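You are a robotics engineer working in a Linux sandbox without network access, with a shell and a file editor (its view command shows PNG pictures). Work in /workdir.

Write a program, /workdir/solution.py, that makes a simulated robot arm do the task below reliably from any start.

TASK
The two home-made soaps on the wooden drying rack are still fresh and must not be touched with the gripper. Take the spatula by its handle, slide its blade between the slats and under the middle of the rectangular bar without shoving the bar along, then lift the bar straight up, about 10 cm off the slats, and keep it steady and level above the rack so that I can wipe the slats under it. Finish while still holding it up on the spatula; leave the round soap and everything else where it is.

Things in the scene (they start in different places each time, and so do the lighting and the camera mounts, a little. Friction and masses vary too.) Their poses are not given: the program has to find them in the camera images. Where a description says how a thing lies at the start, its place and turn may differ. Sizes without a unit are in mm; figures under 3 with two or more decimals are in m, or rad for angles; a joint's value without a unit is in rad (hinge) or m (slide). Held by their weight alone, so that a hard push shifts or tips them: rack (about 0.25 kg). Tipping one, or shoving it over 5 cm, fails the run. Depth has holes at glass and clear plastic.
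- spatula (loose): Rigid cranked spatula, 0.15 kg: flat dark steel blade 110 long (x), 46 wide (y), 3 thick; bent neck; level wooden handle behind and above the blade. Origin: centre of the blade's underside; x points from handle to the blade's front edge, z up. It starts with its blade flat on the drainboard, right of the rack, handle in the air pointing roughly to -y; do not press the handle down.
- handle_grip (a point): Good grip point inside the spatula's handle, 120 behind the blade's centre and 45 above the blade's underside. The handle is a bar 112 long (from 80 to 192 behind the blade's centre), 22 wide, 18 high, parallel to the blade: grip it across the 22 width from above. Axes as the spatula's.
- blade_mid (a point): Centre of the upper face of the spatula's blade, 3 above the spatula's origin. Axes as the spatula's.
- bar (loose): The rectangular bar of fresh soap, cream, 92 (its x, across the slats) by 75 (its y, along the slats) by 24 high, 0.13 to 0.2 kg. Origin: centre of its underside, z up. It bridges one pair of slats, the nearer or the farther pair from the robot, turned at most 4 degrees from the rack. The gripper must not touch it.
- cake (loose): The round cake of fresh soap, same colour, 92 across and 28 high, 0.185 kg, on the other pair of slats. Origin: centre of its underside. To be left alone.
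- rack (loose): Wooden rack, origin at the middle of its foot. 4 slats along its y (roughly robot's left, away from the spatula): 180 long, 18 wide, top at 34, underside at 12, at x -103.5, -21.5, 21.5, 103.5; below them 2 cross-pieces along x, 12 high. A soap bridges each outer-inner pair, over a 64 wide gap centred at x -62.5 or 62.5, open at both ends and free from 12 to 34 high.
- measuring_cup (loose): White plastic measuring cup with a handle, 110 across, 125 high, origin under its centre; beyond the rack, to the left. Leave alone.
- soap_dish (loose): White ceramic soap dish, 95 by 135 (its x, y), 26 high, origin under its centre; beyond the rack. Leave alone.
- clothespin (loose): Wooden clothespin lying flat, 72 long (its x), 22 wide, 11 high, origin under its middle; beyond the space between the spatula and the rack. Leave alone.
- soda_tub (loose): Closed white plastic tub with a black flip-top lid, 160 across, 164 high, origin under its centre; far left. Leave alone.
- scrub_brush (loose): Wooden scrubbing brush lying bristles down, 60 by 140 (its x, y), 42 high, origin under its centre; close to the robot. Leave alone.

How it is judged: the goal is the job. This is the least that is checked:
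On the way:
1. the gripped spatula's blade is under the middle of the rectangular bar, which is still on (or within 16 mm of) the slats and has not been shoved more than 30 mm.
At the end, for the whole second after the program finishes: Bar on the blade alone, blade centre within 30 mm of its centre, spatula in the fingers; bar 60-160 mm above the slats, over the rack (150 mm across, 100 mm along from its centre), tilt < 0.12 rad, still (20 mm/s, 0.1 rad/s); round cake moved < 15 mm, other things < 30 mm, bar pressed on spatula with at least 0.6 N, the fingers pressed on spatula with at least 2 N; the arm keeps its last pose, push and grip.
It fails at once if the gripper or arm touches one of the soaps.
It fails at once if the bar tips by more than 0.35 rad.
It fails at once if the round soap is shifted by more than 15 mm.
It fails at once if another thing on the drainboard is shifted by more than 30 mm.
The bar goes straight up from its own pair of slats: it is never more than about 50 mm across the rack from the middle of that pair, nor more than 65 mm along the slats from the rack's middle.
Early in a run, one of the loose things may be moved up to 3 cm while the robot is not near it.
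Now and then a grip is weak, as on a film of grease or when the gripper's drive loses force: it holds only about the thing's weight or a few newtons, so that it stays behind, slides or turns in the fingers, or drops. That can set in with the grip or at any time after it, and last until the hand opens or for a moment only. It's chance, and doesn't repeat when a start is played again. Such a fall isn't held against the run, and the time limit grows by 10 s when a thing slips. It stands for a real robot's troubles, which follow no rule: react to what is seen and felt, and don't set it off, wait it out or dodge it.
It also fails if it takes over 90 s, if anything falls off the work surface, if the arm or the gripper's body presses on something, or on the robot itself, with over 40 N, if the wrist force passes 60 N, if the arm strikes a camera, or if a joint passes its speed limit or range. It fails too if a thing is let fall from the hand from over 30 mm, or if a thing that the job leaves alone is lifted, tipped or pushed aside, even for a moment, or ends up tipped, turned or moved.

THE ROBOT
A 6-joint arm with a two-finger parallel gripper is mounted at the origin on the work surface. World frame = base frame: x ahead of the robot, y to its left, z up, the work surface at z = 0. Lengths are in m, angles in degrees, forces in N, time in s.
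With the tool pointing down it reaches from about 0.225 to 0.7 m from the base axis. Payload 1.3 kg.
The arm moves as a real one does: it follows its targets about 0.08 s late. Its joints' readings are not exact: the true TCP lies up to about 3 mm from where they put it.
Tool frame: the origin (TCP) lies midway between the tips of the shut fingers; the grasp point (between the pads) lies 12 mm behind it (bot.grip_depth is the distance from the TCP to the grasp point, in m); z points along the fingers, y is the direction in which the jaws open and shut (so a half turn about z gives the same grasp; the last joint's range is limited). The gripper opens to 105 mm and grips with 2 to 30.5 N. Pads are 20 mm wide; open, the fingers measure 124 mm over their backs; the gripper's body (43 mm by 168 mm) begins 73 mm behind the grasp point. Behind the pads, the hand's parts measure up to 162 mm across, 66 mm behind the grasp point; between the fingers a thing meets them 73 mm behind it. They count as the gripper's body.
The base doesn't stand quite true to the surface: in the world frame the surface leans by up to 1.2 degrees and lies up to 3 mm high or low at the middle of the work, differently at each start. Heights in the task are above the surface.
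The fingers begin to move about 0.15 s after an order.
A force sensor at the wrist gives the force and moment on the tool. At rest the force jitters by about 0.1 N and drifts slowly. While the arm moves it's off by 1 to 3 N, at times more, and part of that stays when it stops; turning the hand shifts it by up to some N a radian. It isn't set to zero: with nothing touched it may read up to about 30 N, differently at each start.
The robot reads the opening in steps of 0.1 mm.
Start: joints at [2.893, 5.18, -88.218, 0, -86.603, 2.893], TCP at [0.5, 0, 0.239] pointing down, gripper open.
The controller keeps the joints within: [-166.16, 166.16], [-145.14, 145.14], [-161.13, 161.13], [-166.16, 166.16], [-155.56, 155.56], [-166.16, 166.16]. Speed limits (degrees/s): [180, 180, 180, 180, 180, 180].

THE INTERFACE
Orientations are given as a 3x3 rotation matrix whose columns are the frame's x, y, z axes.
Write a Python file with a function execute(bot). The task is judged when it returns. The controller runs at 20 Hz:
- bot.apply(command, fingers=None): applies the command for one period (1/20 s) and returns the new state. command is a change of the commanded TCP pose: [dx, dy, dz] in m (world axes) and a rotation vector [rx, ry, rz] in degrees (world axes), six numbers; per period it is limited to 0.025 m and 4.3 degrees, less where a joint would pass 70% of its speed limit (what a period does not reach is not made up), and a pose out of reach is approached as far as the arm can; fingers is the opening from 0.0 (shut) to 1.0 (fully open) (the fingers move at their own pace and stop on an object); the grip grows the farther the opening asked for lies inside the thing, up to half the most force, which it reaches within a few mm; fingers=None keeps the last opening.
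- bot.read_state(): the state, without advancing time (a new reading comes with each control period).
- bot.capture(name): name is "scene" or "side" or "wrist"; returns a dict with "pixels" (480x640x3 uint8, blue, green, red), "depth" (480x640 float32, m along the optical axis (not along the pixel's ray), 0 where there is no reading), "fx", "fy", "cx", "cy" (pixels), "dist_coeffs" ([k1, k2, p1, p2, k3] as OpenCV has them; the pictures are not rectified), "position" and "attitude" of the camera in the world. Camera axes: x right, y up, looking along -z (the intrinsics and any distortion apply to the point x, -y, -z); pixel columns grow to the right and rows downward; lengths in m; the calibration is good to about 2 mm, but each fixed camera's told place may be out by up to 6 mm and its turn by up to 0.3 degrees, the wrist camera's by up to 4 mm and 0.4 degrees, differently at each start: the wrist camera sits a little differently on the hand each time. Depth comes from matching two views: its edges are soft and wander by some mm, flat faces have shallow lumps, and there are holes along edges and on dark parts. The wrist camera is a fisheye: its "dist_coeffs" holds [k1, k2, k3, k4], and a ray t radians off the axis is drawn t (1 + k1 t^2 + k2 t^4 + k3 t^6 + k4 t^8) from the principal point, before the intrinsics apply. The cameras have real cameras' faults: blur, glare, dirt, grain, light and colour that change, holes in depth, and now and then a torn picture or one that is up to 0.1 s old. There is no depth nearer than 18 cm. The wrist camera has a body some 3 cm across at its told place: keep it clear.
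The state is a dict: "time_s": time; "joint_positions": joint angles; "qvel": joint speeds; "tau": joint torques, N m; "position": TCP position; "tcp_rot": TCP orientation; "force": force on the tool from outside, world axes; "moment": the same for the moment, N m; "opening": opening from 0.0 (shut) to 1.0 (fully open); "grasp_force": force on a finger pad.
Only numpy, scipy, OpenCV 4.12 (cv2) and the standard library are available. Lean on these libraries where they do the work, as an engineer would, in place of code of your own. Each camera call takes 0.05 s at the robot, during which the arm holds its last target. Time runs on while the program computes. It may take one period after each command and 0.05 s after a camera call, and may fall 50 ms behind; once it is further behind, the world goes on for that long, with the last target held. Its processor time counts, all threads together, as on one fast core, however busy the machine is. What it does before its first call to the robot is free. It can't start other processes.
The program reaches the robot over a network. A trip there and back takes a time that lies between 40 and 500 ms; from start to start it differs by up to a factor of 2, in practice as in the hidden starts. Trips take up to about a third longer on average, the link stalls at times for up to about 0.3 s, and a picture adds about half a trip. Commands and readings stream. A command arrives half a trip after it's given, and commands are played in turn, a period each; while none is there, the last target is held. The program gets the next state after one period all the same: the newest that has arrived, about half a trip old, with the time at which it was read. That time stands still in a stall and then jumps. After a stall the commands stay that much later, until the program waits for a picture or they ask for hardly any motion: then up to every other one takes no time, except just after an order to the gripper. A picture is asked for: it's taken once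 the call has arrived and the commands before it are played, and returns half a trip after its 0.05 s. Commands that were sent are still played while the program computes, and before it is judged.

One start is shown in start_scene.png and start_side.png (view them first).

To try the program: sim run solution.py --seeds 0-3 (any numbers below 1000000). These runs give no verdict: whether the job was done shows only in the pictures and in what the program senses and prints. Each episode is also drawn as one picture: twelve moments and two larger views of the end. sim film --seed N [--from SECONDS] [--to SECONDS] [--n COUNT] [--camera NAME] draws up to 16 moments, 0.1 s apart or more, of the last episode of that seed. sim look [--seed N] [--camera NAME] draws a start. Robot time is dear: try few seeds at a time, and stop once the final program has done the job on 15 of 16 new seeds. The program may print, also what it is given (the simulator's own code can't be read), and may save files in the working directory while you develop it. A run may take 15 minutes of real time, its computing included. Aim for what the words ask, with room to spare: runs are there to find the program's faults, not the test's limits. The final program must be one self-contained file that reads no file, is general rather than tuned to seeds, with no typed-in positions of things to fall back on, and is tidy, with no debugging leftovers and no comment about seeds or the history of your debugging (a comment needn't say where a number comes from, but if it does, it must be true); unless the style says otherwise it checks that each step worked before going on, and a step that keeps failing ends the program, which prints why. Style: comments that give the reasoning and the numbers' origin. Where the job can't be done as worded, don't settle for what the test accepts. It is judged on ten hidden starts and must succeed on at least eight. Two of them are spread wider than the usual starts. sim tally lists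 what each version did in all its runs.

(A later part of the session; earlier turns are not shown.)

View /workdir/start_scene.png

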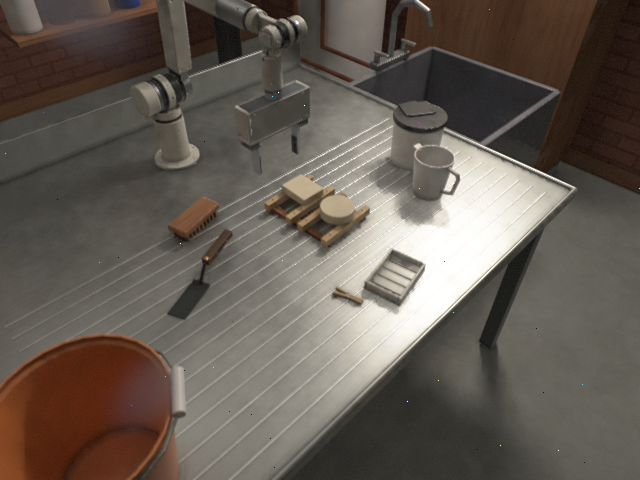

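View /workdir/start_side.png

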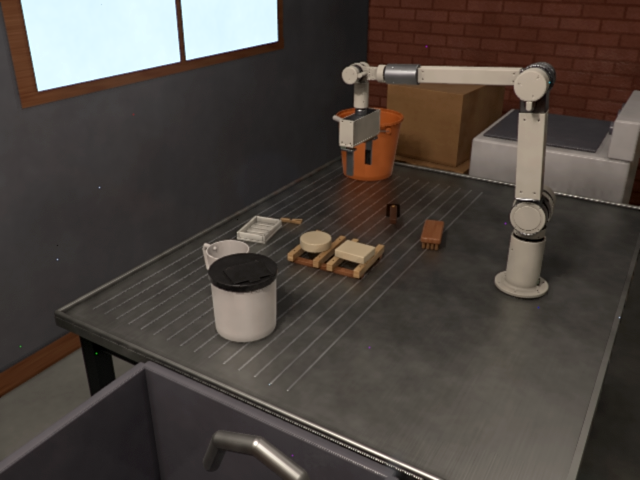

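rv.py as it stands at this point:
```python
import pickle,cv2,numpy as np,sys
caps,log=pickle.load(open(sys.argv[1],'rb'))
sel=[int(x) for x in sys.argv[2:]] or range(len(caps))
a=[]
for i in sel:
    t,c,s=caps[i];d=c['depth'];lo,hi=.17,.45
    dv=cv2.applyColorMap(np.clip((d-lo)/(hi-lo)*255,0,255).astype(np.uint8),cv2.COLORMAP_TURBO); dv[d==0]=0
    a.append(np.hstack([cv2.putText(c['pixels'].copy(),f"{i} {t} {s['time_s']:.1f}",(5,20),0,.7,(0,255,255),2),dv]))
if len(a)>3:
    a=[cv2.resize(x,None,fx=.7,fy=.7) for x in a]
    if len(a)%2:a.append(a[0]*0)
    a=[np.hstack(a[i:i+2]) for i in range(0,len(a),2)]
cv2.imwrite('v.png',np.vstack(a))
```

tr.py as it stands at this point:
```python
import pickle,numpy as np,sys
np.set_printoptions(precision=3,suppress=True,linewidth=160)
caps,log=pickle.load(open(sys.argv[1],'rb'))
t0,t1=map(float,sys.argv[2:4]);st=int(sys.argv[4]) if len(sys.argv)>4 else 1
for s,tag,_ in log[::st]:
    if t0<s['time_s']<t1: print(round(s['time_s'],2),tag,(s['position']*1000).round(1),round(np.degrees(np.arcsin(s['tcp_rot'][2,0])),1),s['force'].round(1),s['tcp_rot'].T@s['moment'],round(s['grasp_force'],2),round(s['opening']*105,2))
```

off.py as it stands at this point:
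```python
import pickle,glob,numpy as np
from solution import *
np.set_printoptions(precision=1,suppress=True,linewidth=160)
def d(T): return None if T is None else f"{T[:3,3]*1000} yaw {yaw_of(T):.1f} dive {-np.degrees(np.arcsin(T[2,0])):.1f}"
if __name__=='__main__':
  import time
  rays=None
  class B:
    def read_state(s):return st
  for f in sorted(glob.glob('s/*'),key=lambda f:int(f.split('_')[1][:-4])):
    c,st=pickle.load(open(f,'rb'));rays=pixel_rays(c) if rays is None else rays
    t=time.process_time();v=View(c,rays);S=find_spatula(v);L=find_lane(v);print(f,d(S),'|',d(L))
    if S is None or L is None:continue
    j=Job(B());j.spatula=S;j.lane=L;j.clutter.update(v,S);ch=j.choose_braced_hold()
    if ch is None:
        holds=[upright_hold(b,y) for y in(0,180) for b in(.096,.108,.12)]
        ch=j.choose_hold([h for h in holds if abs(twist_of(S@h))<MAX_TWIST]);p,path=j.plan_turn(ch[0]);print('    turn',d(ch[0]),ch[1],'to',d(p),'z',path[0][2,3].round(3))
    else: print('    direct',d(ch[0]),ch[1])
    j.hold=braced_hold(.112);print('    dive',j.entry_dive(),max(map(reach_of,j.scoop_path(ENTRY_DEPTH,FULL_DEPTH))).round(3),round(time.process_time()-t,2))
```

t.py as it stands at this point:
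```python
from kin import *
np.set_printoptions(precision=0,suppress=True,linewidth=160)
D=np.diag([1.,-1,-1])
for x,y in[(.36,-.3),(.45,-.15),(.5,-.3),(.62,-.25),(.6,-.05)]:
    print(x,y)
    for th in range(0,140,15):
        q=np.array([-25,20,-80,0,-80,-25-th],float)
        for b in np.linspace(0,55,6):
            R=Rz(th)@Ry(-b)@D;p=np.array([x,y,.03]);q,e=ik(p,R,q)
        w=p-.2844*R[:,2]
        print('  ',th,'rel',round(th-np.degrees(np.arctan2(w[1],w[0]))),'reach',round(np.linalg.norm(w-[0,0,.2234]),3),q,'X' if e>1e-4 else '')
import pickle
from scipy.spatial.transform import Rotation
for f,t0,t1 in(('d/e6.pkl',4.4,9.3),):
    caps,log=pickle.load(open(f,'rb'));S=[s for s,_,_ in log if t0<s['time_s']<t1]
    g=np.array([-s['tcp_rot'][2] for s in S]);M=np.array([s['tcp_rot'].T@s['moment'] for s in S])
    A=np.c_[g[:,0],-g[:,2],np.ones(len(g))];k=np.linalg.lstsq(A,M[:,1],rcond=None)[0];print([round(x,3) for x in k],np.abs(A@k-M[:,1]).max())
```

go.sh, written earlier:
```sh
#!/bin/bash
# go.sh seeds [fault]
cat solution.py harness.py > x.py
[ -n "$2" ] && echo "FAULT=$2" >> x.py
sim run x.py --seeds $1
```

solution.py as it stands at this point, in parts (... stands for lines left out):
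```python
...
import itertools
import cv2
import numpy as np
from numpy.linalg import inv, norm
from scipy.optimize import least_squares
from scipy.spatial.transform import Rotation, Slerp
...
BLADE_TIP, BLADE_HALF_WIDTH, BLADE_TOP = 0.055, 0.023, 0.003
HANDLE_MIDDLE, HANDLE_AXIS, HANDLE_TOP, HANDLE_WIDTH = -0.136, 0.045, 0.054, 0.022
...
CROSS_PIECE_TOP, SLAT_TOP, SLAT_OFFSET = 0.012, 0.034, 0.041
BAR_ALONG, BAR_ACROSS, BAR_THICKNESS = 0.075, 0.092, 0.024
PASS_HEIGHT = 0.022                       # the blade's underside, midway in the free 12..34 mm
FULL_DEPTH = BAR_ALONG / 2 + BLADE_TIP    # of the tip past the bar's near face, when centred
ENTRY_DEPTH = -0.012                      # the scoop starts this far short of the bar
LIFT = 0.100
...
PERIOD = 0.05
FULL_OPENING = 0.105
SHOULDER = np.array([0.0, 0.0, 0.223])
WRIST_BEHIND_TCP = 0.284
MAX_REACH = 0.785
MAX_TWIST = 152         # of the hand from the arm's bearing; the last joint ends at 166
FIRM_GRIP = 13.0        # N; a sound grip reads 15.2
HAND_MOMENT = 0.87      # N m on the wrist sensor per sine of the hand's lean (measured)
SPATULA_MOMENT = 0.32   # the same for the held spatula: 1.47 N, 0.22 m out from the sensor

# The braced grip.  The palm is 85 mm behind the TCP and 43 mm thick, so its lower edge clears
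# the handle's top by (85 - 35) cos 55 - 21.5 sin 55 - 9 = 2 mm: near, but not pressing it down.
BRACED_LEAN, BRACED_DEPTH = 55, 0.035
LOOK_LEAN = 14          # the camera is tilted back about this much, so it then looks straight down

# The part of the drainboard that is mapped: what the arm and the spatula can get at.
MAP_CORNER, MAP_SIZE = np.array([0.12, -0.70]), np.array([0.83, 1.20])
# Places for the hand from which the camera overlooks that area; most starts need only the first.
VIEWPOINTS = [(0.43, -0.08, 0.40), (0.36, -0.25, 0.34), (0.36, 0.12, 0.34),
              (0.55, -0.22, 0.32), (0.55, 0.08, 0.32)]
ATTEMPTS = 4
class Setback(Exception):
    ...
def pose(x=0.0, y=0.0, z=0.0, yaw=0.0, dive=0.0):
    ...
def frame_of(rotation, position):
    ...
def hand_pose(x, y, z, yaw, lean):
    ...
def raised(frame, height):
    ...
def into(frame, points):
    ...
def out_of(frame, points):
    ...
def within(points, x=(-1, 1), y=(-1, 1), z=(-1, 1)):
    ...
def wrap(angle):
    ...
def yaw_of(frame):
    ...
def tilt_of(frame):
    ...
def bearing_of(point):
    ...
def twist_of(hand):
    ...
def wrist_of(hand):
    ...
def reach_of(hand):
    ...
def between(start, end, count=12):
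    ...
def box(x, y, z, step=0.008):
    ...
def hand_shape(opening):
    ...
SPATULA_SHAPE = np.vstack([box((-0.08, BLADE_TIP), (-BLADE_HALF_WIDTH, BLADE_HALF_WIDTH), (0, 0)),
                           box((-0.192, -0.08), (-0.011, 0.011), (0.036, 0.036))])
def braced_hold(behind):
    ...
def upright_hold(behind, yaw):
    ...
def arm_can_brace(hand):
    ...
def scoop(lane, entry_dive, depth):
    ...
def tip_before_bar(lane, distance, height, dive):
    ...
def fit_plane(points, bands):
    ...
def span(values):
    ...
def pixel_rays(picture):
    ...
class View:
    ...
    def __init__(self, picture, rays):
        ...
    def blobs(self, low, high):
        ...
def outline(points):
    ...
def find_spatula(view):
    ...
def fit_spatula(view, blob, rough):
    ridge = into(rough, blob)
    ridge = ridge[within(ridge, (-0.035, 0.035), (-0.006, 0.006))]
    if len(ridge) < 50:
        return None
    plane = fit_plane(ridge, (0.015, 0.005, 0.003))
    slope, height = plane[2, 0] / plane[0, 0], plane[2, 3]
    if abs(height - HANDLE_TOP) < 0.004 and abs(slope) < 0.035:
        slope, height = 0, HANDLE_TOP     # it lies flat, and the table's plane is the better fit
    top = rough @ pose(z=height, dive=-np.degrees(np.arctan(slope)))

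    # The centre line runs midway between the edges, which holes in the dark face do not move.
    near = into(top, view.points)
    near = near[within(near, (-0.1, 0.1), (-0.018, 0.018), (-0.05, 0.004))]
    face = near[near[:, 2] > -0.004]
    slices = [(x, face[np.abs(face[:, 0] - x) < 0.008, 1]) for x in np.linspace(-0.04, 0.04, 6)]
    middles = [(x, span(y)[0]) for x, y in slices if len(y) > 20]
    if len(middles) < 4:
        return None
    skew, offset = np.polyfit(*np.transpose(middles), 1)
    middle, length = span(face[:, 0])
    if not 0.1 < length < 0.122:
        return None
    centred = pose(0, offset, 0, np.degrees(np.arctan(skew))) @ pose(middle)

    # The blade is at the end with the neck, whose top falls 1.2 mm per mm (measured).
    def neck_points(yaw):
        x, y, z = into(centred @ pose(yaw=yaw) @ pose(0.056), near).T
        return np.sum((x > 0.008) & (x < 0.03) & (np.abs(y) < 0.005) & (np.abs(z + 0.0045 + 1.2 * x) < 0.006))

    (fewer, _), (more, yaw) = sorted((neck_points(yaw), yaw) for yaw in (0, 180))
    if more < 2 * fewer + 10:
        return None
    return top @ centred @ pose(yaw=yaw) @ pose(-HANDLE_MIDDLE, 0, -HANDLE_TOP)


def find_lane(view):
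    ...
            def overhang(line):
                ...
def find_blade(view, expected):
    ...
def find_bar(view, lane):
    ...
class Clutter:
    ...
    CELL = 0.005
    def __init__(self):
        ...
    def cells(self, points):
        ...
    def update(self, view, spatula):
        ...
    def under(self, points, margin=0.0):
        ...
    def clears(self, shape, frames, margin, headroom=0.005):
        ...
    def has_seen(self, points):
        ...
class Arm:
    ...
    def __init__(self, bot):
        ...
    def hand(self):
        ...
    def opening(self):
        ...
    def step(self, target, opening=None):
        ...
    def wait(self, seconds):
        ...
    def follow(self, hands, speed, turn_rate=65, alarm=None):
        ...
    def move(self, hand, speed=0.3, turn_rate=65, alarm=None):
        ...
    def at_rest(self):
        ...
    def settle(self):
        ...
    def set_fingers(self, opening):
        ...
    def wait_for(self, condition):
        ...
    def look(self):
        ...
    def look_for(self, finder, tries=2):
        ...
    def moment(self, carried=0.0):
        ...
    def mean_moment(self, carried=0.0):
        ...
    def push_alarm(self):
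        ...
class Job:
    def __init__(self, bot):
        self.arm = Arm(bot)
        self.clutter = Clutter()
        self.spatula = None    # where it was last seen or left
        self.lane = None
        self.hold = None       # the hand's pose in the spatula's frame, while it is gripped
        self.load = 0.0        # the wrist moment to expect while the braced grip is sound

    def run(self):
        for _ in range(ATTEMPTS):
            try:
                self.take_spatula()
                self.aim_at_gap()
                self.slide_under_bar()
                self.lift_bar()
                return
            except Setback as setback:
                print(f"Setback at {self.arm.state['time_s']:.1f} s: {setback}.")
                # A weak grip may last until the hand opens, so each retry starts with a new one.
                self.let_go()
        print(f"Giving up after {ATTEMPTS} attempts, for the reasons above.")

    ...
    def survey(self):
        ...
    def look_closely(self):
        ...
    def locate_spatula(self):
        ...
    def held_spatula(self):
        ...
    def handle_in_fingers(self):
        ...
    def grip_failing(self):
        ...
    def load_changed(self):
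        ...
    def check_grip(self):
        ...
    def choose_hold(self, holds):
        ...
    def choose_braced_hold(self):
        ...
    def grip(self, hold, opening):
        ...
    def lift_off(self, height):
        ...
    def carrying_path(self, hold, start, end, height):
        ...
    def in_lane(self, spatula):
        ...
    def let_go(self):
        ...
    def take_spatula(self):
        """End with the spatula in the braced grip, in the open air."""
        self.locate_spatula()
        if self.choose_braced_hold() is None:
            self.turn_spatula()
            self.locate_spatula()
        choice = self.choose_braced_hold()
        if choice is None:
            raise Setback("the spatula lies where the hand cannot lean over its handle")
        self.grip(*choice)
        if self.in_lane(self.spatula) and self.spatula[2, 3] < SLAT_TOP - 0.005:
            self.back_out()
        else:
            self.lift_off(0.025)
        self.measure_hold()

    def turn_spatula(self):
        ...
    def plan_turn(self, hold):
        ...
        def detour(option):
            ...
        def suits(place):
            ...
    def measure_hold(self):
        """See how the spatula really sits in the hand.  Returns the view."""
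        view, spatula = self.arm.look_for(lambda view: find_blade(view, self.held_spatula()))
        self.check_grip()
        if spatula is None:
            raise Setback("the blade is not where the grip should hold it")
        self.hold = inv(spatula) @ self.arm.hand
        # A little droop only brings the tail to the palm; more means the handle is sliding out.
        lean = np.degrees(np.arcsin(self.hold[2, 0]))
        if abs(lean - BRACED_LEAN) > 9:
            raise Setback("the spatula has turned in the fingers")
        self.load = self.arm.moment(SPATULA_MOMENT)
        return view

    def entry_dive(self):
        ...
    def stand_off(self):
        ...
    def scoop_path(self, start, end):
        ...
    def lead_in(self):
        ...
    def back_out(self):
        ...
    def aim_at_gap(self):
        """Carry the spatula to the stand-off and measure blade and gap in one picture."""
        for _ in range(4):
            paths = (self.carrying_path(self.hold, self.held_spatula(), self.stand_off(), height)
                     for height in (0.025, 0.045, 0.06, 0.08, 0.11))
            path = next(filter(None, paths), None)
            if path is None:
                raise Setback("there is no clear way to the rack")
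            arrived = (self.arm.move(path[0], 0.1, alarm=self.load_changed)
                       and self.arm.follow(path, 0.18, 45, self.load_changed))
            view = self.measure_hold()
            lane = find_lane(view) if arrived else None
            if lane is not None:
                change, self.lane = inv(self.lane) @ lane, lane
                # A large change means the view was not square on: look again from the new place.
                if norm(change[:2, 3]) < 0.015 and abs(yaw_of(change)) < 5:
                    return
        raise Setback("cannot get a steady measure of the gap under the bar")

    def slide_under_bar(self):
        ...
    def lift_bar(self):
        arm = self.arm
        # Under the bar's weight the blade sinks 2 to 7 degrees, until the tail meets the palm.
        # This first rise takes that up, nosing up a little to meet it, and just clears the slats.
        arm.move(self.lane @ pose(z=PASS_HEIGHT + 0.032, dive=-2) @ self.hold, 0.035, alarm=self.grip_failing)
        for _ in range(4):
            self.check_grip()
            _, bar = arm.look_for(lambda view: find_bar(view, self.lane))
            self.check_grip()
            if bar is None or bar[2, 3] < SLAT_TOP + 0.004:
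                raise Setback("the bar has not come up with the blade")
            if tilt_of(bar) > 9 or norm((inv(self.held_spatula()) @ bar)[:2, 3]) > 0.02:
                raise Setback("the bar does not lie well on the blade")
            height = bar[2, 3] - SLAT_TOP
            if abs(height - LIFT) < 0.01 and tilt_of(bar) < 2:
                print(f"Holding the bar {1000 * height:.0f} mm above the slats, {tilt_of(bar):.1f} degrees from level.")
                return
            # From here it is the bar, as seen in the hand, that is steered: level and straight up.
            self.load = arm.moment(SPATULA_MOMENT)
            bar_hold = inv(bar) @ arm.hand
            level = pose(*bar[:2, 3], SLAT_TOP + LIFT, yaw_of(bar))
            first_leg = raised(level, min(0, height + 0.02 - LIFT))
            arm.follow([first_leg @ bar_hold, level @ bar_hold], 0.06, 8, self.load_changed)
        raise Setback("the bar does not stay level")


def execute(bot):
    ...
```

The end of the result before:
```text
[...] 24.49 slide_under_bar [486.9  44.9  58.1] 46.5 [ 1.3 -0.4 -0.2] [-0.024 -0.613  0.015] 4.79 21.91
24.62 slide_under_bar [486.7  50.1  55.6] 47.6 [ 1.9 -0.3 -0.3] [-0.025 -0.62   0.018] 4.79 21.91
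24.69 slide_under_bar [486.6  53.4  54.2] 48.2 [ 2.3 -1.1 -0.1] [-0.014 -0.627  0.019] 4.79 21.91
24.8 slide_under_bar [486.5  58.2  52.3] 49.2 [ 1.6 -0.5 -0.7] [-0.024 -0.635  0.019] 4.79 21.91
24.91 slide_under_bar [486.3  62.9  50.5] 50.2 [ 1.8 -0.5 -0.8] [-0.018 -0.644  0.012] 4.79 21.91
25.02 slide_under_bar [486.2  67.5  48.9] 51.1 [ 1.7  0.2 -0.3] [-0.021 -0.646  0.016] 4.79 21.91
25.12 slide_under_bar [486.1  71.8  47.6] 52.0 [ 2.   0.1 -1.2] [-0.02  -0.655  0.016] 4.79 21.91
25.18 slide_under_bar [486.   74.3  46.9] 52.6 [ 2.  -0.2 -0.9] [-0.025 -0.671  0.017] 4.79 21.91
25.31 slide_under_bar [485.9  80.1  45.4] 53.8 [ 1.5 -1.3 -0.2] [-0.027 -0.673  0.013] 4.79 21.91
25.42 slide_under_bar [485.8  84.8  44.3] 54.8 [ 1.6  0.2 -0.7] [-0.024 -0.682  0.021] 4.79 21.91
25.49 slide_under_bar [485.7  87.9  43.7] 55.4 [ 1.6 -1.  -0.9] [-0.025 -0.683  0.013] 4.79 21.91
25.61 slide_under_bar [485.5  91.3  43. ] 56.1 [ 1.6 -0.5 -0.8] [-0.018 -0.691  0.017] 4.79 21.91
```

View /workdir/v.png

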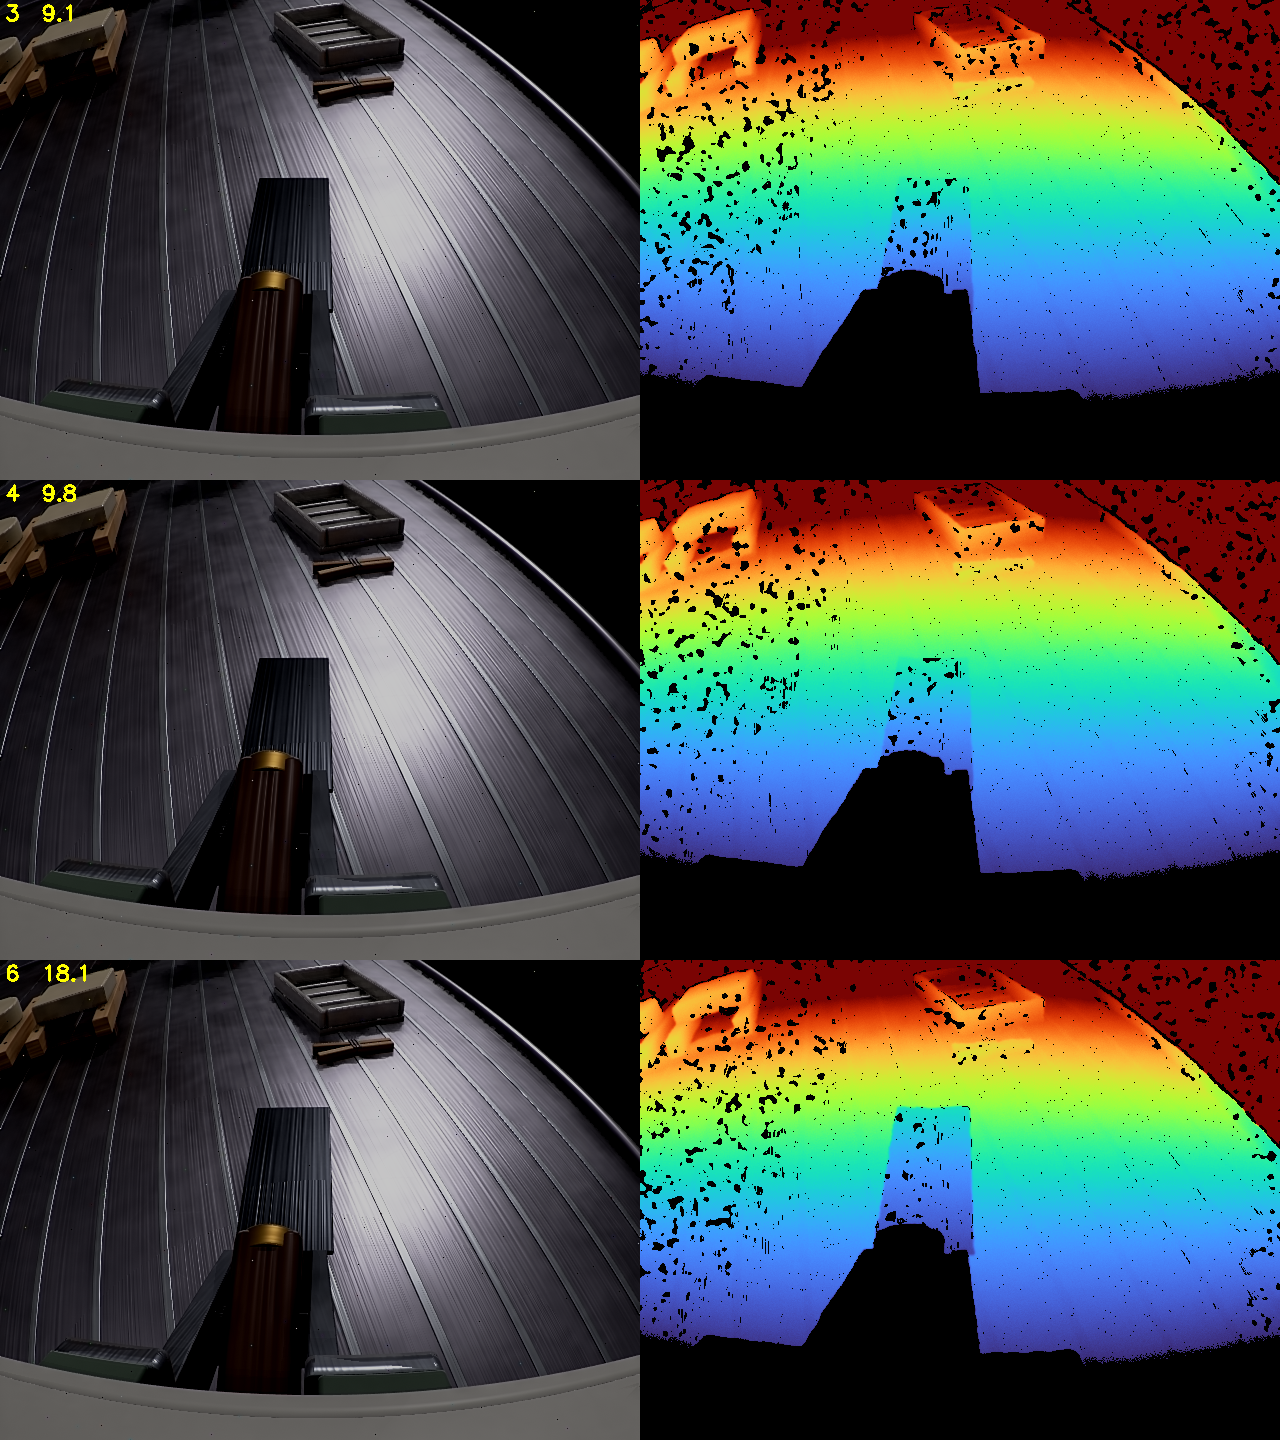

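```bash
cd /workdir; python3 - <<'E'
s=open('solution.py').read()
s=s.replace('''# the handle's top by (85 - 35) cos 55 - 21.5 sin 55 - 9 = 2 mm: near, but not pressing it down.
BRACED_LEAN, BRACED_DEPTH = 55, 0.035''','''# the handle's top by (85 - 35) cos 56 - 21.5 sin 56 - 9 = 1 mm, and in practice by about 1 mm
# more: near, but not pressing it down.
BRACED_LEAN, BRACED_DEPTH = 56, 0.035''')
s=s.replace('''        for _ in range(ATTEMPTS):
            try:
''','''        for self.attempt in range(ATTEMPTS):
            try:
''')
s=s.replace('''        self.spatula = None    # where''','''        self.attempt = 0
        self.spatula = None    # where''')
s=s.replace('''        view, spatula = self.arm.look_for(lambda view: find_blade(view, self.held_spatula()))
''','''        def blade(view):
            # As it was, or sunk by 6 degrees about the pads.
            sunk = self.arm.hand @ pose(z=-BRACED_DEPTH, dive=-6) @ pose(z=BRACED_DEPTH) @ inv(self.hold)
            found = (find_blade(view, expected) for expected in (self.held_spatula(), sunk))
            return next((spatula for spatula in found if spatula is not None), None)

        view, spatula = self.arm.look_for(blade)
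''')
s=s.replace('''        # A little droop only brings the tail to the palm; more means the handle is sliding out.
        lean = np.degrees(np.arcsin(self.hold[2, 0]))
        if abs(lean - BRACED_LEAN) > 9:
''','''        # A little droop only brings the tail to the palm; more suggests the handle is sliding out.
        # If it comes back with new grips, the palm is just farther off, and more is let pass.
        lean = np.degrees(np.arcsin(self.hold[2, 0]))
        if abs(lean - BRACED_LEAN) > 5.5 + 2 * self.attempt:
''')
s=s.replace("self.lift_off(0.025)","self.lift_off(0.035)").replace("(0.025, 0.045, 0.06, 0.08, 0.11)","(0.03, 0.045, 0.06, 0.08, 0.11)")
s=s.replace("the blade sinks 2 to 7 degrees","the blade sinks by up to 5 degrees")
open('solution.py','w').write(s)
from solution import *
h=braced_hold(.112);print(inv(pose())@h@pose(z=-BRACED_DEPTH,dive=-6)@pose(z=BRACED_DEPTH)@inv(h))
E
(./go.sh 8 "('lift_bar',1,22.15,999,1)"; ./go.sh 2 "('slide_under_bar',42,23,8,1)")
```

```text
[[ 0.9945219   0.          0.10452846 -0.00531733]
 [ 0.          1.          0.          0.        ]
 [-0.10452846  0.          0.9945219  -0.01146067]
 [ 0.          0.          0.          1.        ]]
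seed 8: ran (57.59 s, 1.15 s of it while the program computed)
  peaks (forces smoothed over 0.04 s; joint_speed as a share of its limit): {'wrist_N': 2.34, 'joint_speed': 0.64}
  printed:
    0.0 survey
      find_spatula [ 548.7 -179.7    0. ] yaw 55.5 dive -0.0
      find_lane [463.6 216.6   0. ] yaw 95.4 dive -0.0
      find_spatula [ 550.3 -184.     0. ] yaw 55.6 dive -0.0
      blade-vs-expected [-4.6  0.1 -1.7] yaw -0.0 dive 1.6
    9.8 aim_at_gap
      blade-vs-expected [ 0.3 -0.   0.5] yaw 0.0 dive -0.3
      find_lane [465.2 214.    0. ] yaw 95.3 dive -0.0
    12.9 slide_under_bar
      bar-in-lane [-0.9 -0.6 33.8] yaw 0.0 dive -0.0
    17.4 lift_bar
    FAULT 16.7833
      bar-in-lane [-0.9 -0.5 33.9] yaw 0.0 dive -0.1
    Setback at 19.3 s: the bar has not come up with the blade.
    19.3 let_go
      find_spatula None
      find_spatula None
    24.3 survey
      find_spatula None
      find_lane [463.8 216.6   0. ] yaw 95.8 dive -0.0
      find_spatula None
      find_lane None
      find_spatula None
      find_lane [460.2 216.3   0. ] yaw 95.6 dive -0.0
      find_spatula None
      find_lane None
      find_spatula None
      find_lane [463.  217.4   0. ] yaw 95.7 dive -0.0
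    Setback at 36.6 s: cannot find the spatula.
    36.6 let_go
    36.6 survey
      find_spatula None
      find_lane [463.5 216.6   0. ] yaw 95.5 dive -0.0
      find_spatula None
      find_lane None
      find_spatula None
      find_lane [460.2 216.3   0. ] yaw 95.7 dive -0.0
      find_spatula None
      find_lane None
      find_spatula None
      find_lane [463.4 217.    0. ] yaw 95.8 dive -0.0
    Setback at 48.1 s: cannot find the spatula.
    48.1 let_go
    48.1 survey
      find_spatula None
      find_lane [463.8 216.3   0. ] yaw 95.5 dive -0.0
      find_spatula [486.4 -43.4 -24.9] yaw -86.2 dive 6.6
      find_lane None
      find_spatula None
      find_spatula None
    Setback at 56.0 s: cannot make out the spatula from close by.
    56.0 let_go
    Giving up after 4 attempts, for the reasons above.
    dM {'aim_at_gap': 0.148, 'slide_under_bar': 0.026} q [ -49.  -30. -109.  -14.  -93. -131.] [ 26.  40. -72.  56. -79. 112.]
    r/24103.pkl
seed 8 drawn, picture: /workdir/pics/film_26_8.png
1 run
seed 2: ran (41.1 s, 0.33 s of it while the program computed)
  peaks (forces smoothed over 0.04 s; joint_speed as a share of its limit): {'wrist_N': 3.72, 'joint_speed': 0.48}
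  printed:
    0.0 survey
      find_spatula [486.6 -96.6   0. ] yaw 94.7 dive -0.0
      find_lane [674.7 217.    0. ] yaw 81.4 dive -0.0
      find_spatula [ 490.1 -100.2    0. ] yaw 95.2 dive -0.0
      blade-vs-expected [-0.9 -0.5 -3. ] yaw -0.0 dive 1.7
    10.4 aim_at_gap
      blade-vs-expected [ 0.2  1.  -0.5] yaw 0.0 dive -0.0
      find_lane [678.6 214.3   0. ] yaw 81.1 dive -0.0
    13.3 slide_under_bar
    FAULT 15.3583
    Setback at 16.1 s: the spatula slipped or touched something on its way in.
    16.1 let_go
      find_spatula [669.4 149.4  16.6] yaw 81.4 dive -15.6
    24.0 back_out
      blade-vs-expected [-2.2 -0.3 -3.6] yaw -0.0 dive 1.9
    28.9 aim_at_gap
      blade-vs-expected [-0.2 -0.1 -0. ] yaw 0.0 dive 0.1
      find_lane [678.4 212.8   0. ] yaw 81.2 dive -0.0
    30.5 slide_under_bar
      bar-in-lane [ 0.6  1.7 34. ] yaw 0.0 dive -0.1
    35.0 lift_bar
      bar-in-lane [-0.9  0.1 56.9] yaw 0.0 dive -1.7
      bar-in-lane [  0.2   0.4 134.2] yaw 0.0 dive -0.1
    Holding the bar 100 mm above the slats, 0.1 degrees from level.
    dM {'aim_at_gap': 0.05, 'slide_under_bar': 0.266, 'lift_bar': 0.117} q [ -38.  -15.  -90.    0. -107. -139.] [  3.  59. -65.  71. -75.   3.]
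    r/25998.pkl
seed 2 drawn, picture: /workdir/pics/film_27_2.png
1 run
```

```bash
cd /workdir; python3 rv.py r/24103.pkl 6 7 10; cp v.png l.png;python3 tr.py r/24103.pkl 17 23 4;  sim film --seed 2 --from 15 --to 30 --n 16 --camera side; sim tally | tail -3
```

View /workdir/l.png

View /workdir/pics/film_26_8.png

```text
17.48 lift_bar [473.1 134.8  47.8] 57.6 [5.5 1.5 1.5] [ 0.003 -0.723 -0.056] 15.24 21.68
17.6 lift_bar [473.1 134.8  47.8] 57.6 [5.5 1.5 1.4] [ 0.006 -0.728 -0.06 ] 15.24 21.68
17.83 lift_bar [473.  134.9  47.9] 57.6 [5.7 1.6 1.2] [-0.004 -0.731 -0.064] 15.24 21.68
18.07 lift_bar [471.9 135.7  49.3] 57.9 [6.  1.9 2.3] [-0.023 -0.493 -0.055] 0.17 22.14
18.28 lift_bar [471.6 135.7  56.7] 58.4 [6.  1.8 2.6] [-0.007 -0.459 -0.059] 0.12 22.14
18.49 lift_bar [472.1 134.8  64.5] 58.9 [5.  1.4 3.1] [ 0.023 -0.45  -0.053] 0.07 22.14
18.69 lift_bar [473.  134.2  71.8] 59.3 [5.7 1.6 2.3] [ 0.025 -0.448 -0.061] 0.09 22.14
19.44 let_go [473.4 133.9  76.2] 59.5 [5.3 1.8 2.7] [ 0.026 -0.46  -0.057] 0.07 22.14
19.65 let_go [473.4 133.9  76.2] 59.5 [5.1 1.5 2.7] [ 0.021 -0.464 -0.05 ] 0.07 22.14
19.82 let_go [473.7 133.8  76.1] 59.5 [5.  1.7 3.1] [ 0.052 -0.402 -0.053] 0.11 22.14
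20.05 let_go [475.4 132.7  67. ] 58.9 [5.4 1.5 5.4] [ 0.013 -0.204 -0.056] 1.12 22.14
20.23 let_go [474.9 133.7  53.6] 58.3 [6.1 1.5 2.8] [-0.012 -0.421 -0.061] 0.05 22.14
20.43 let_go [474.3 134.4  41.2] 57.7 [5.  2.4 3.1] [-0.007 -0.43  -0.053] 0.03 22.14
20.52 let_go [473.6 134.8  37.9] 57.6 [5.3 1.6 2.7] [-0.043 -0.405 -0.06 ] 0.12 22.14
20.82 let_go [473.2 134.8  36.9] 57.5 [5.6 1.5 2.8] [-0.    -0.439 -0.048] 0.0 24.81
21.02 let_go [472.9 134.9  36.8] 57.6 [5.4 1.7 3.2] [ 0.001 -0.43  -0.055] 0.0 35.82
21.23 let_go [472.9 134.9  36.8] 57.6 [5.5 1.7 3. ] [ 0.007 -0.428 -0.05 ] 0.0 35.94
21.43 let_go [472.9 134.9  36.8] 57.6 [5.6 1.7 3.2] [ 0.007 -0.432 -0.049] 0.0 36.06
21.58 let_go [471.9 135.   39.4] 57.6 [4.4 1.  2.4] [ 0.005 -0.47  -0.05 ] 0.0 36.06
21.85  [473.3 134.6  74.1] 57.6 [5.1 1.9 3.2] [ 0.005 -0.425 -0.053] 0.0 36.06
22.02  [472.9 134.7  92.9] 57.6 [5.9 2.  3.2] [ 0.004 -0.396 -0.055] 0.0 36.06
22.23  [472.2 134.7  96.1] 57.5 [5.  1.6 2.8] [-0.007 -0.442 -0.056] 0.0 36.06
22.44  [472.  124.7 102.5] 52.4 [6.7 2.  2.5] [-0.005 -0.433 -0.052] 0.0 71.76
22.65  [475.2 101.7 124.9] 40.2 [6.7 1.4 2.8] [ 0.011 -0.35  -0.047] 0.0 103.88
22.84  [477.5  79.3 145.1] 28.3 [5.4 0.3 2.8] [ 0.023 -0.284 -0.051] 0.0 105.04
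picture: /workdir/pics/part_1_2.png
version 11, x.py: 1 runs, on seeds 8; peak wrist force 2 N, highest fall 0 mm, largest shift of a thing to be left alone 0 mm
version 12, x.py: 1 runs, on seeds 2; peak wrist force 4 N, highest fall 7 mm, largest shift of a thing to be left alone 0 mm
The program as it stands hasn't run.
```

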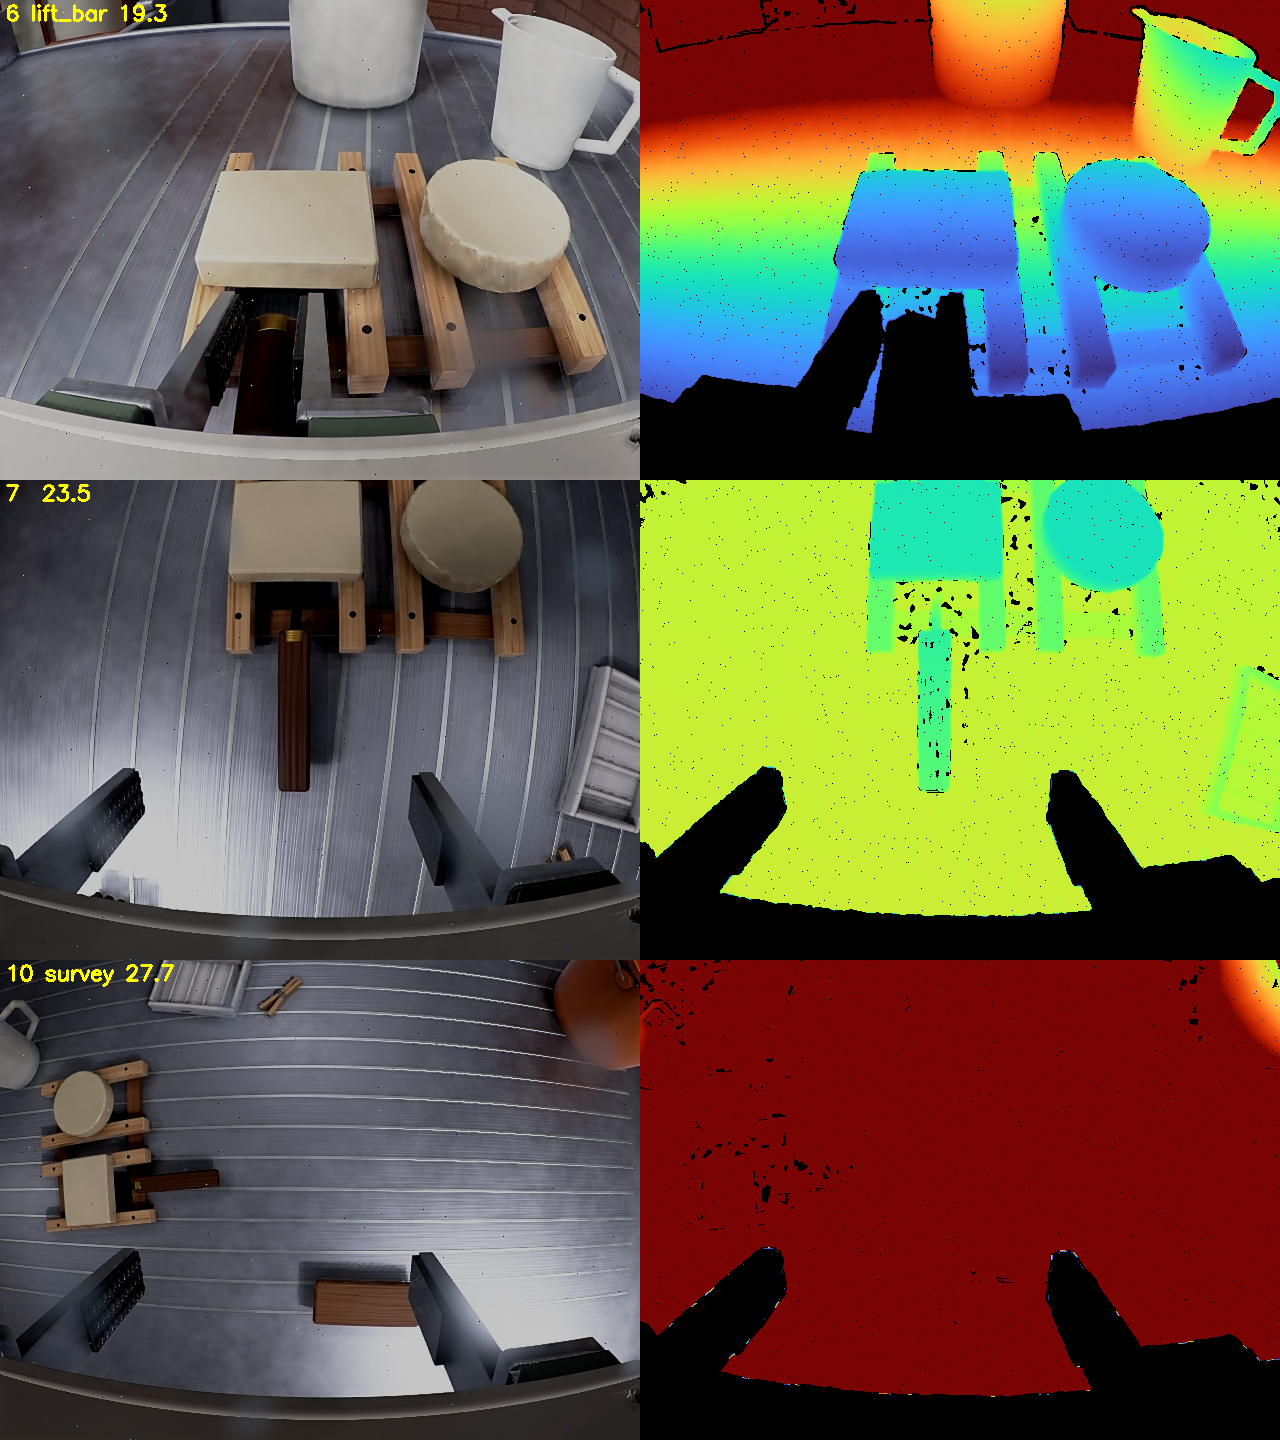

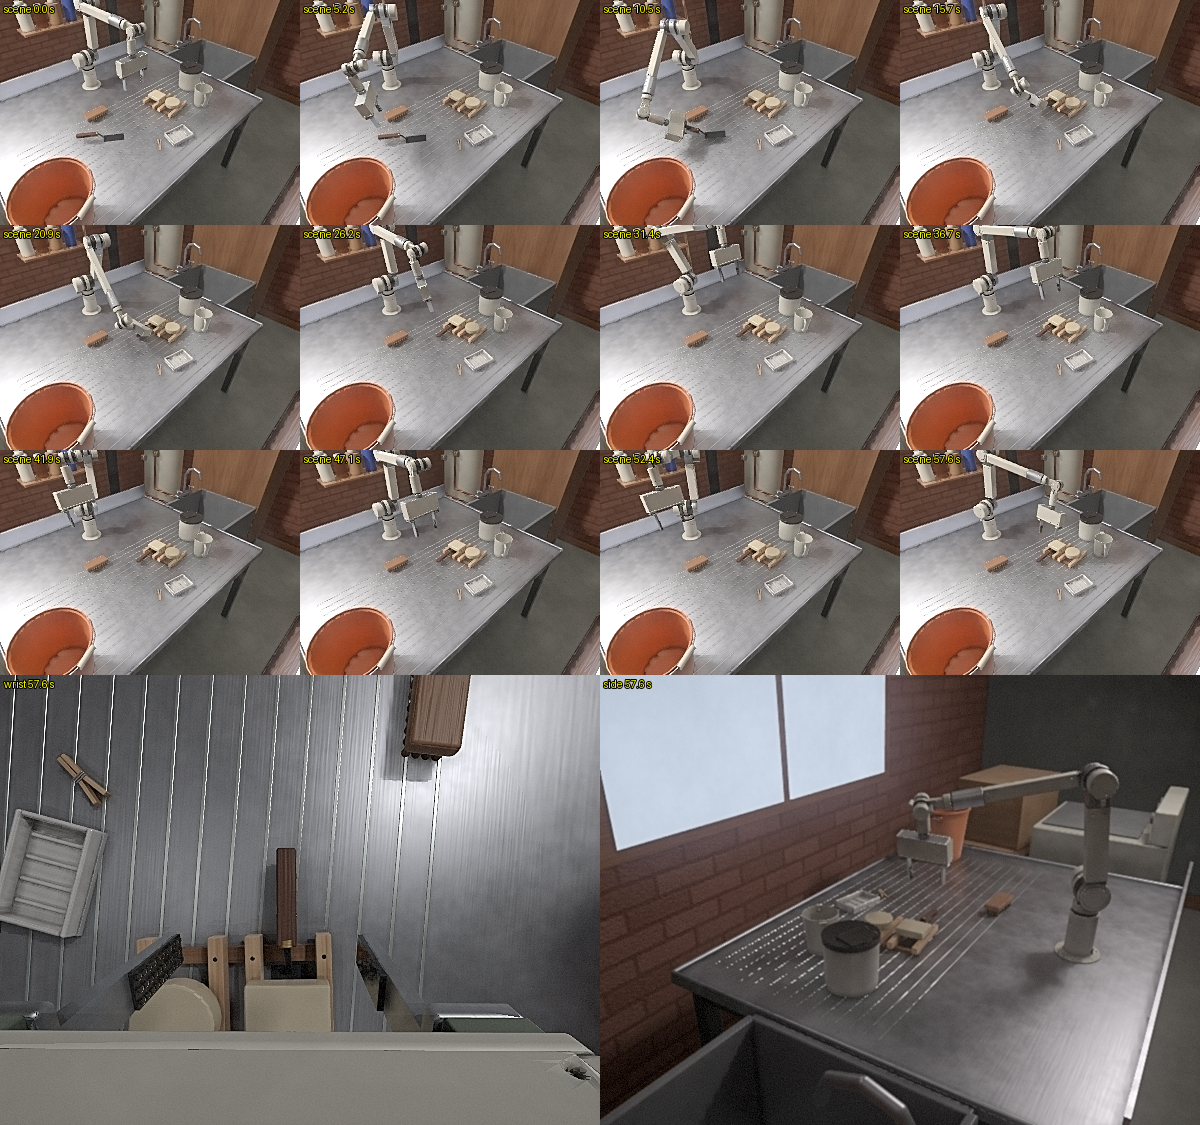

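```bash
cd /workdir; cat > t.py <<'E'
from off import *
import solution as S
caps,log=pickle.load(open('r/24103.pkl','rb'));rays=pixel_rays(caps[0][1])
for i in(7,8,10,len(caps)-1):
    v=View(caps[i][1],rays);print('pic',i)
    for low in(.047,.037,.03,.022):
        for b in v.blobs(low,.12):
            c,l,w,y=outline(b)
            if w<.05:
                print(low,c*1000,round(l,3),round(w,3),round(y,1),np.percentile(b[:,2],[5,50,95])*1000)
v=View(caps[7][1],rays);q=into(pose(.465,.214,0,95.3),v.points)
for x in np.arange(-.2,-.03,.006):
    m=(abs(q[:,0]-x)<.003)&(abs(q[:,1])<.003);print(round(x,3),m.sum(),np.percentile(q[m,2],[10,50,90])*1000 if m.any() else '')
E
python3 t.py
```

```text
pic 7
0.037 [474.9  91.8] 0.123 0.023 94.6 [38.4 44.1 50. ]
0.03 [474.6  94.5] 0.131 0.024 94.6 [36.1 43.6 50. ]
0.022 [473.9  97.8] 0.14 0.025 94.7 [31.5 43.3 49.9]
pic 8
0.037 [475.6  92.6] 0.123 0.023 95.6 [38.4 44.2 50.2]
0.03 [474.6  94.8] 0.131 0.024 94.5 [36.9 43.8 50.1]
0.022 [473.9  98.1] 0.14 0.025 94.1 [32.3 43.5 50.1]
pic 10
0.047 [690.7 374.5] 0.121 0.044 166.7 [ 50.6  81.  114.7]
0.037 [475.   92.7] 0.118 0.023 93.1 [38.2 44.  50.1]
0.037 [688.8 374.9] 0.125 0.044 166.7 [ 40.5  75.1 114.4]
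0.03 [475.6  95. ] 0.124 0.024 93.0 [34.6 43.3 50. ]
0.03 [688.9 374.9] 0.126 0.044 166.7 [ 34.5  71.7 114.1]
0.022 [475.5  98.2] 0.13 0.026 93.3 [29.4 42.9 49.9]
0.022 [688.5 375. ] 0.126 0.044 166.7 [ 27.   68.  113.9]
pic 25
0.047 [466.5 203. ] 0.094 0.05 2.7 [53.2 57.8 59.1]
0.037 [ 322.4 -107.2] 0.06 0.038 179.6 [38.3 41.7 43. ]
0.037 [466.2 203.5] 0.098 0.05 3.5 [46.4 57.7 59. ]
0.037 [475.2  93.1] 0.121 0.022 94.2 [38.3 44.1 50.2]
0.03 [ 320.7 -108.1] 0.063 0.041 178.3 [33.3 41.5 42.9]
0.03 [475.3  96.3] 0.132 0.024 94.2 [36.3 43.7 50.1]
0.022 [ 317.4 -103.8] 0.073 0.04 14.9 [29.9 41.4 42.9]
0.022 [475.7  99.1] 0.141 0.025 94.0 [31.3 43.4 50. ]
-0.2 57 [-1.  -0.1  0.8]
-0.194 40 [-0.9  0.1  0.7]
-0.188 5 [ 9.7  9.8 10.7]
-0.182 58 [36.7 38.3 39.2]
-0.176 73 [38.  39.  39.8]
-0.17 54 [38.6 39.6 40.4]
-0.164 81 [39.2 40.3 41.2]
-0.158 55 [39.9 40.8 41.8]
-0.152 70 [41.  41.9 42.6]
-0.146 80 [41.4 42.4 43.1]
-0.14 81 [42.3 43.  43.8]
-0.134 77 [43.  43.9 44.8]
-0.128 76 [43.3 44.4 45.3]
-0.122 80 [44.3 45.2 46. ]
-0.116 71 [44.9 45.9 47.1]
-0.11 75 [45.5 46.5 47.4]
-0.104 77 [46.4 47.2 48.1]
-0.098 80 [46.9 47.9 48.8]
-0.092 81 [47.6 48.4 49.6]
-0.086 69 [48.3 49.4 50.5]
-0.08 78 [50.2 51.  51.9]
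-0.074 56 [43.2 50.2 52.1]
-0.068 70 [40.4 42.3 43.7]
-0.062 62 [32.9 37.4 40.2]
-0.056 60 [26.2 31.5 34.9]
-0.05 48 [20.  25.6 28.7]
-0.044 44 [16.4 19.1 22.3]
-0.038 77 [11.7 43.2 53.5]
-0.032 138 [ 5.8 56.2 58. ]
```

```bash
cd /workdir; python3 - <<'E'
s=open('solution.py').read()
s=s.replace("    face = near[near[:, 2] > -0.004]\n","    face = near[within(near, x=(-0.072, 0.072), z=(-0.004, 0.004))]\n")
s=s.replace('''    return top @ centred @ pose(yaw=yaw) @ pose(-HANDLE_MIDDLE, 0, -HANDLE_TOP)
''','''    spatula = top @ centred @ pose(yaw=yaw) @ pose(-HANDLE_MIDDLE, 0, -HANDLE_TOP)
    return spatula if out_of(spatula, SPATULA_SHAPE)[:, 2].min() > -0.01 else None    # not in the table
''')
s=s.replace('''        arm.move(self.lane @ pose(z=PASS_HEIGHT + 0.032, dive=-2) @ self.hold, 0.035, alarm=self.grip_failing)
''','''        # The load on the wrist should grow; if it falls, the spatula is staying behind.
        arm.move(self.lane @ pose(z=PASS_HEIGHT + 0.032, dive=-1.5) @ self.hold, 0.035,
                 alarm=lambda: self.grip_failing() or arm.moment(SPATULA_MOMENT) < self.load - 0.13)
''')
open('solution.py','w').write(s)
E
cat > t.py <<'E'
from off import *
caps,log=pickle.load(open('r/24103.pkl','rb'));rays=pixel_rays(caps[0][1])
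for i in range(7,len(caps)):
    v=View(caps[i][1],rays);print('pic',i,d(find_spatula(v)))
E
python3 t.py; ./go.sh 8 "('lift_bar',1,22.1,999,1)"
```

```text
pic 7 None
pic 8 None
pic 9 None
pic 10 None
pic 11 None
pic 12 None
pic 13 None
pic 14 None
pic 15 None
pic 16 None
pic 17 None
pic 18 None
pic 19 None
pic 20 None
pic 21 None
pic 22 None
pic 23 None
pic 24 None
pic 25 None
seed 8: ran (42.7 s, 0.23 s of it while the program computed)
  peaks (forces smoothed over 0.04 s; joint_speed as a share of its limit): {'wrist_N': 3.6, 'joint_speed': 0.48}
  printed:
    0.0 survey
      find_spatula [ 548.9 -180.4    0. ] yaw 55.3 dive -0.0
      find_lane [463.7 216.4   0. ] yaw 95.5 dive -0.0
      find_spatula [ 550.6 -183.9    0. ] yaw 55.5 dive -0.0
      blade-vs-expected [-4.6  0.1 -1.7] yaw -0.0 dive 1.6
    9.8 aim_at_gap
      blade-vs-expected [0.7 0.  0.4] yaw 0.0 dive -0.2
      find_lane [465.2 213.8   0. ] yaw 95.3 dive -0.0
    12.9 slide_under_bar
      bar-in-lane [-0.7 -0.6 33.8] yaw -0.0 dive -0.0
    17.4 lift_bar
    FAULT 16.7833
      bar-in-lane [-0.6 -0.4 33.8] yaw 0.0 dive -0.1
    Setback at 18.9 s: the bar has not come up with the blade.
    18.9 let_go
      find_spatula [466.3 216.3   5.9] yaw 94.1 dive 6.5
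    26.2 back_out
      blade-vs-expected [-2.4 -0.3 -2.2] yaw -0.0 dive 1.1
    30.7 aim_at_gap
      blade-vs-expected [ 0.   0.2 -0. ] yaw -0.0 dive 0.0
      find_lane [465.6 213.9   0. ] yaw 95.3 dive -0.0
    32.2 slide_under_bar
      bar-in-lane [-1.3 -0.5 33.8] yaw -0.0 dive 0.1
    36.8 lift_bar
      bar-in-lane [-2.3 -2.1 51.3] yaw -0.0 dive 1.1
      bar-in-lane [ -2.3  -2.4 133.9] yaw -0.0 dive 0.1
    Holding the bar 100 mm above the slats, 0.1 degrees from level.
    dM {'aim_at_gap': 0.138, 'slide_under_bar': 0.03, 'lift_bar': 0.081} q [ -49.  -13. -102.    0.  -93. -131.] [  3.  40. -82.  55. -77.   3.]
    r/27906.pkl
seed 8 drawn, picture: /workdir/pics/film_28_8.png
1 run
```

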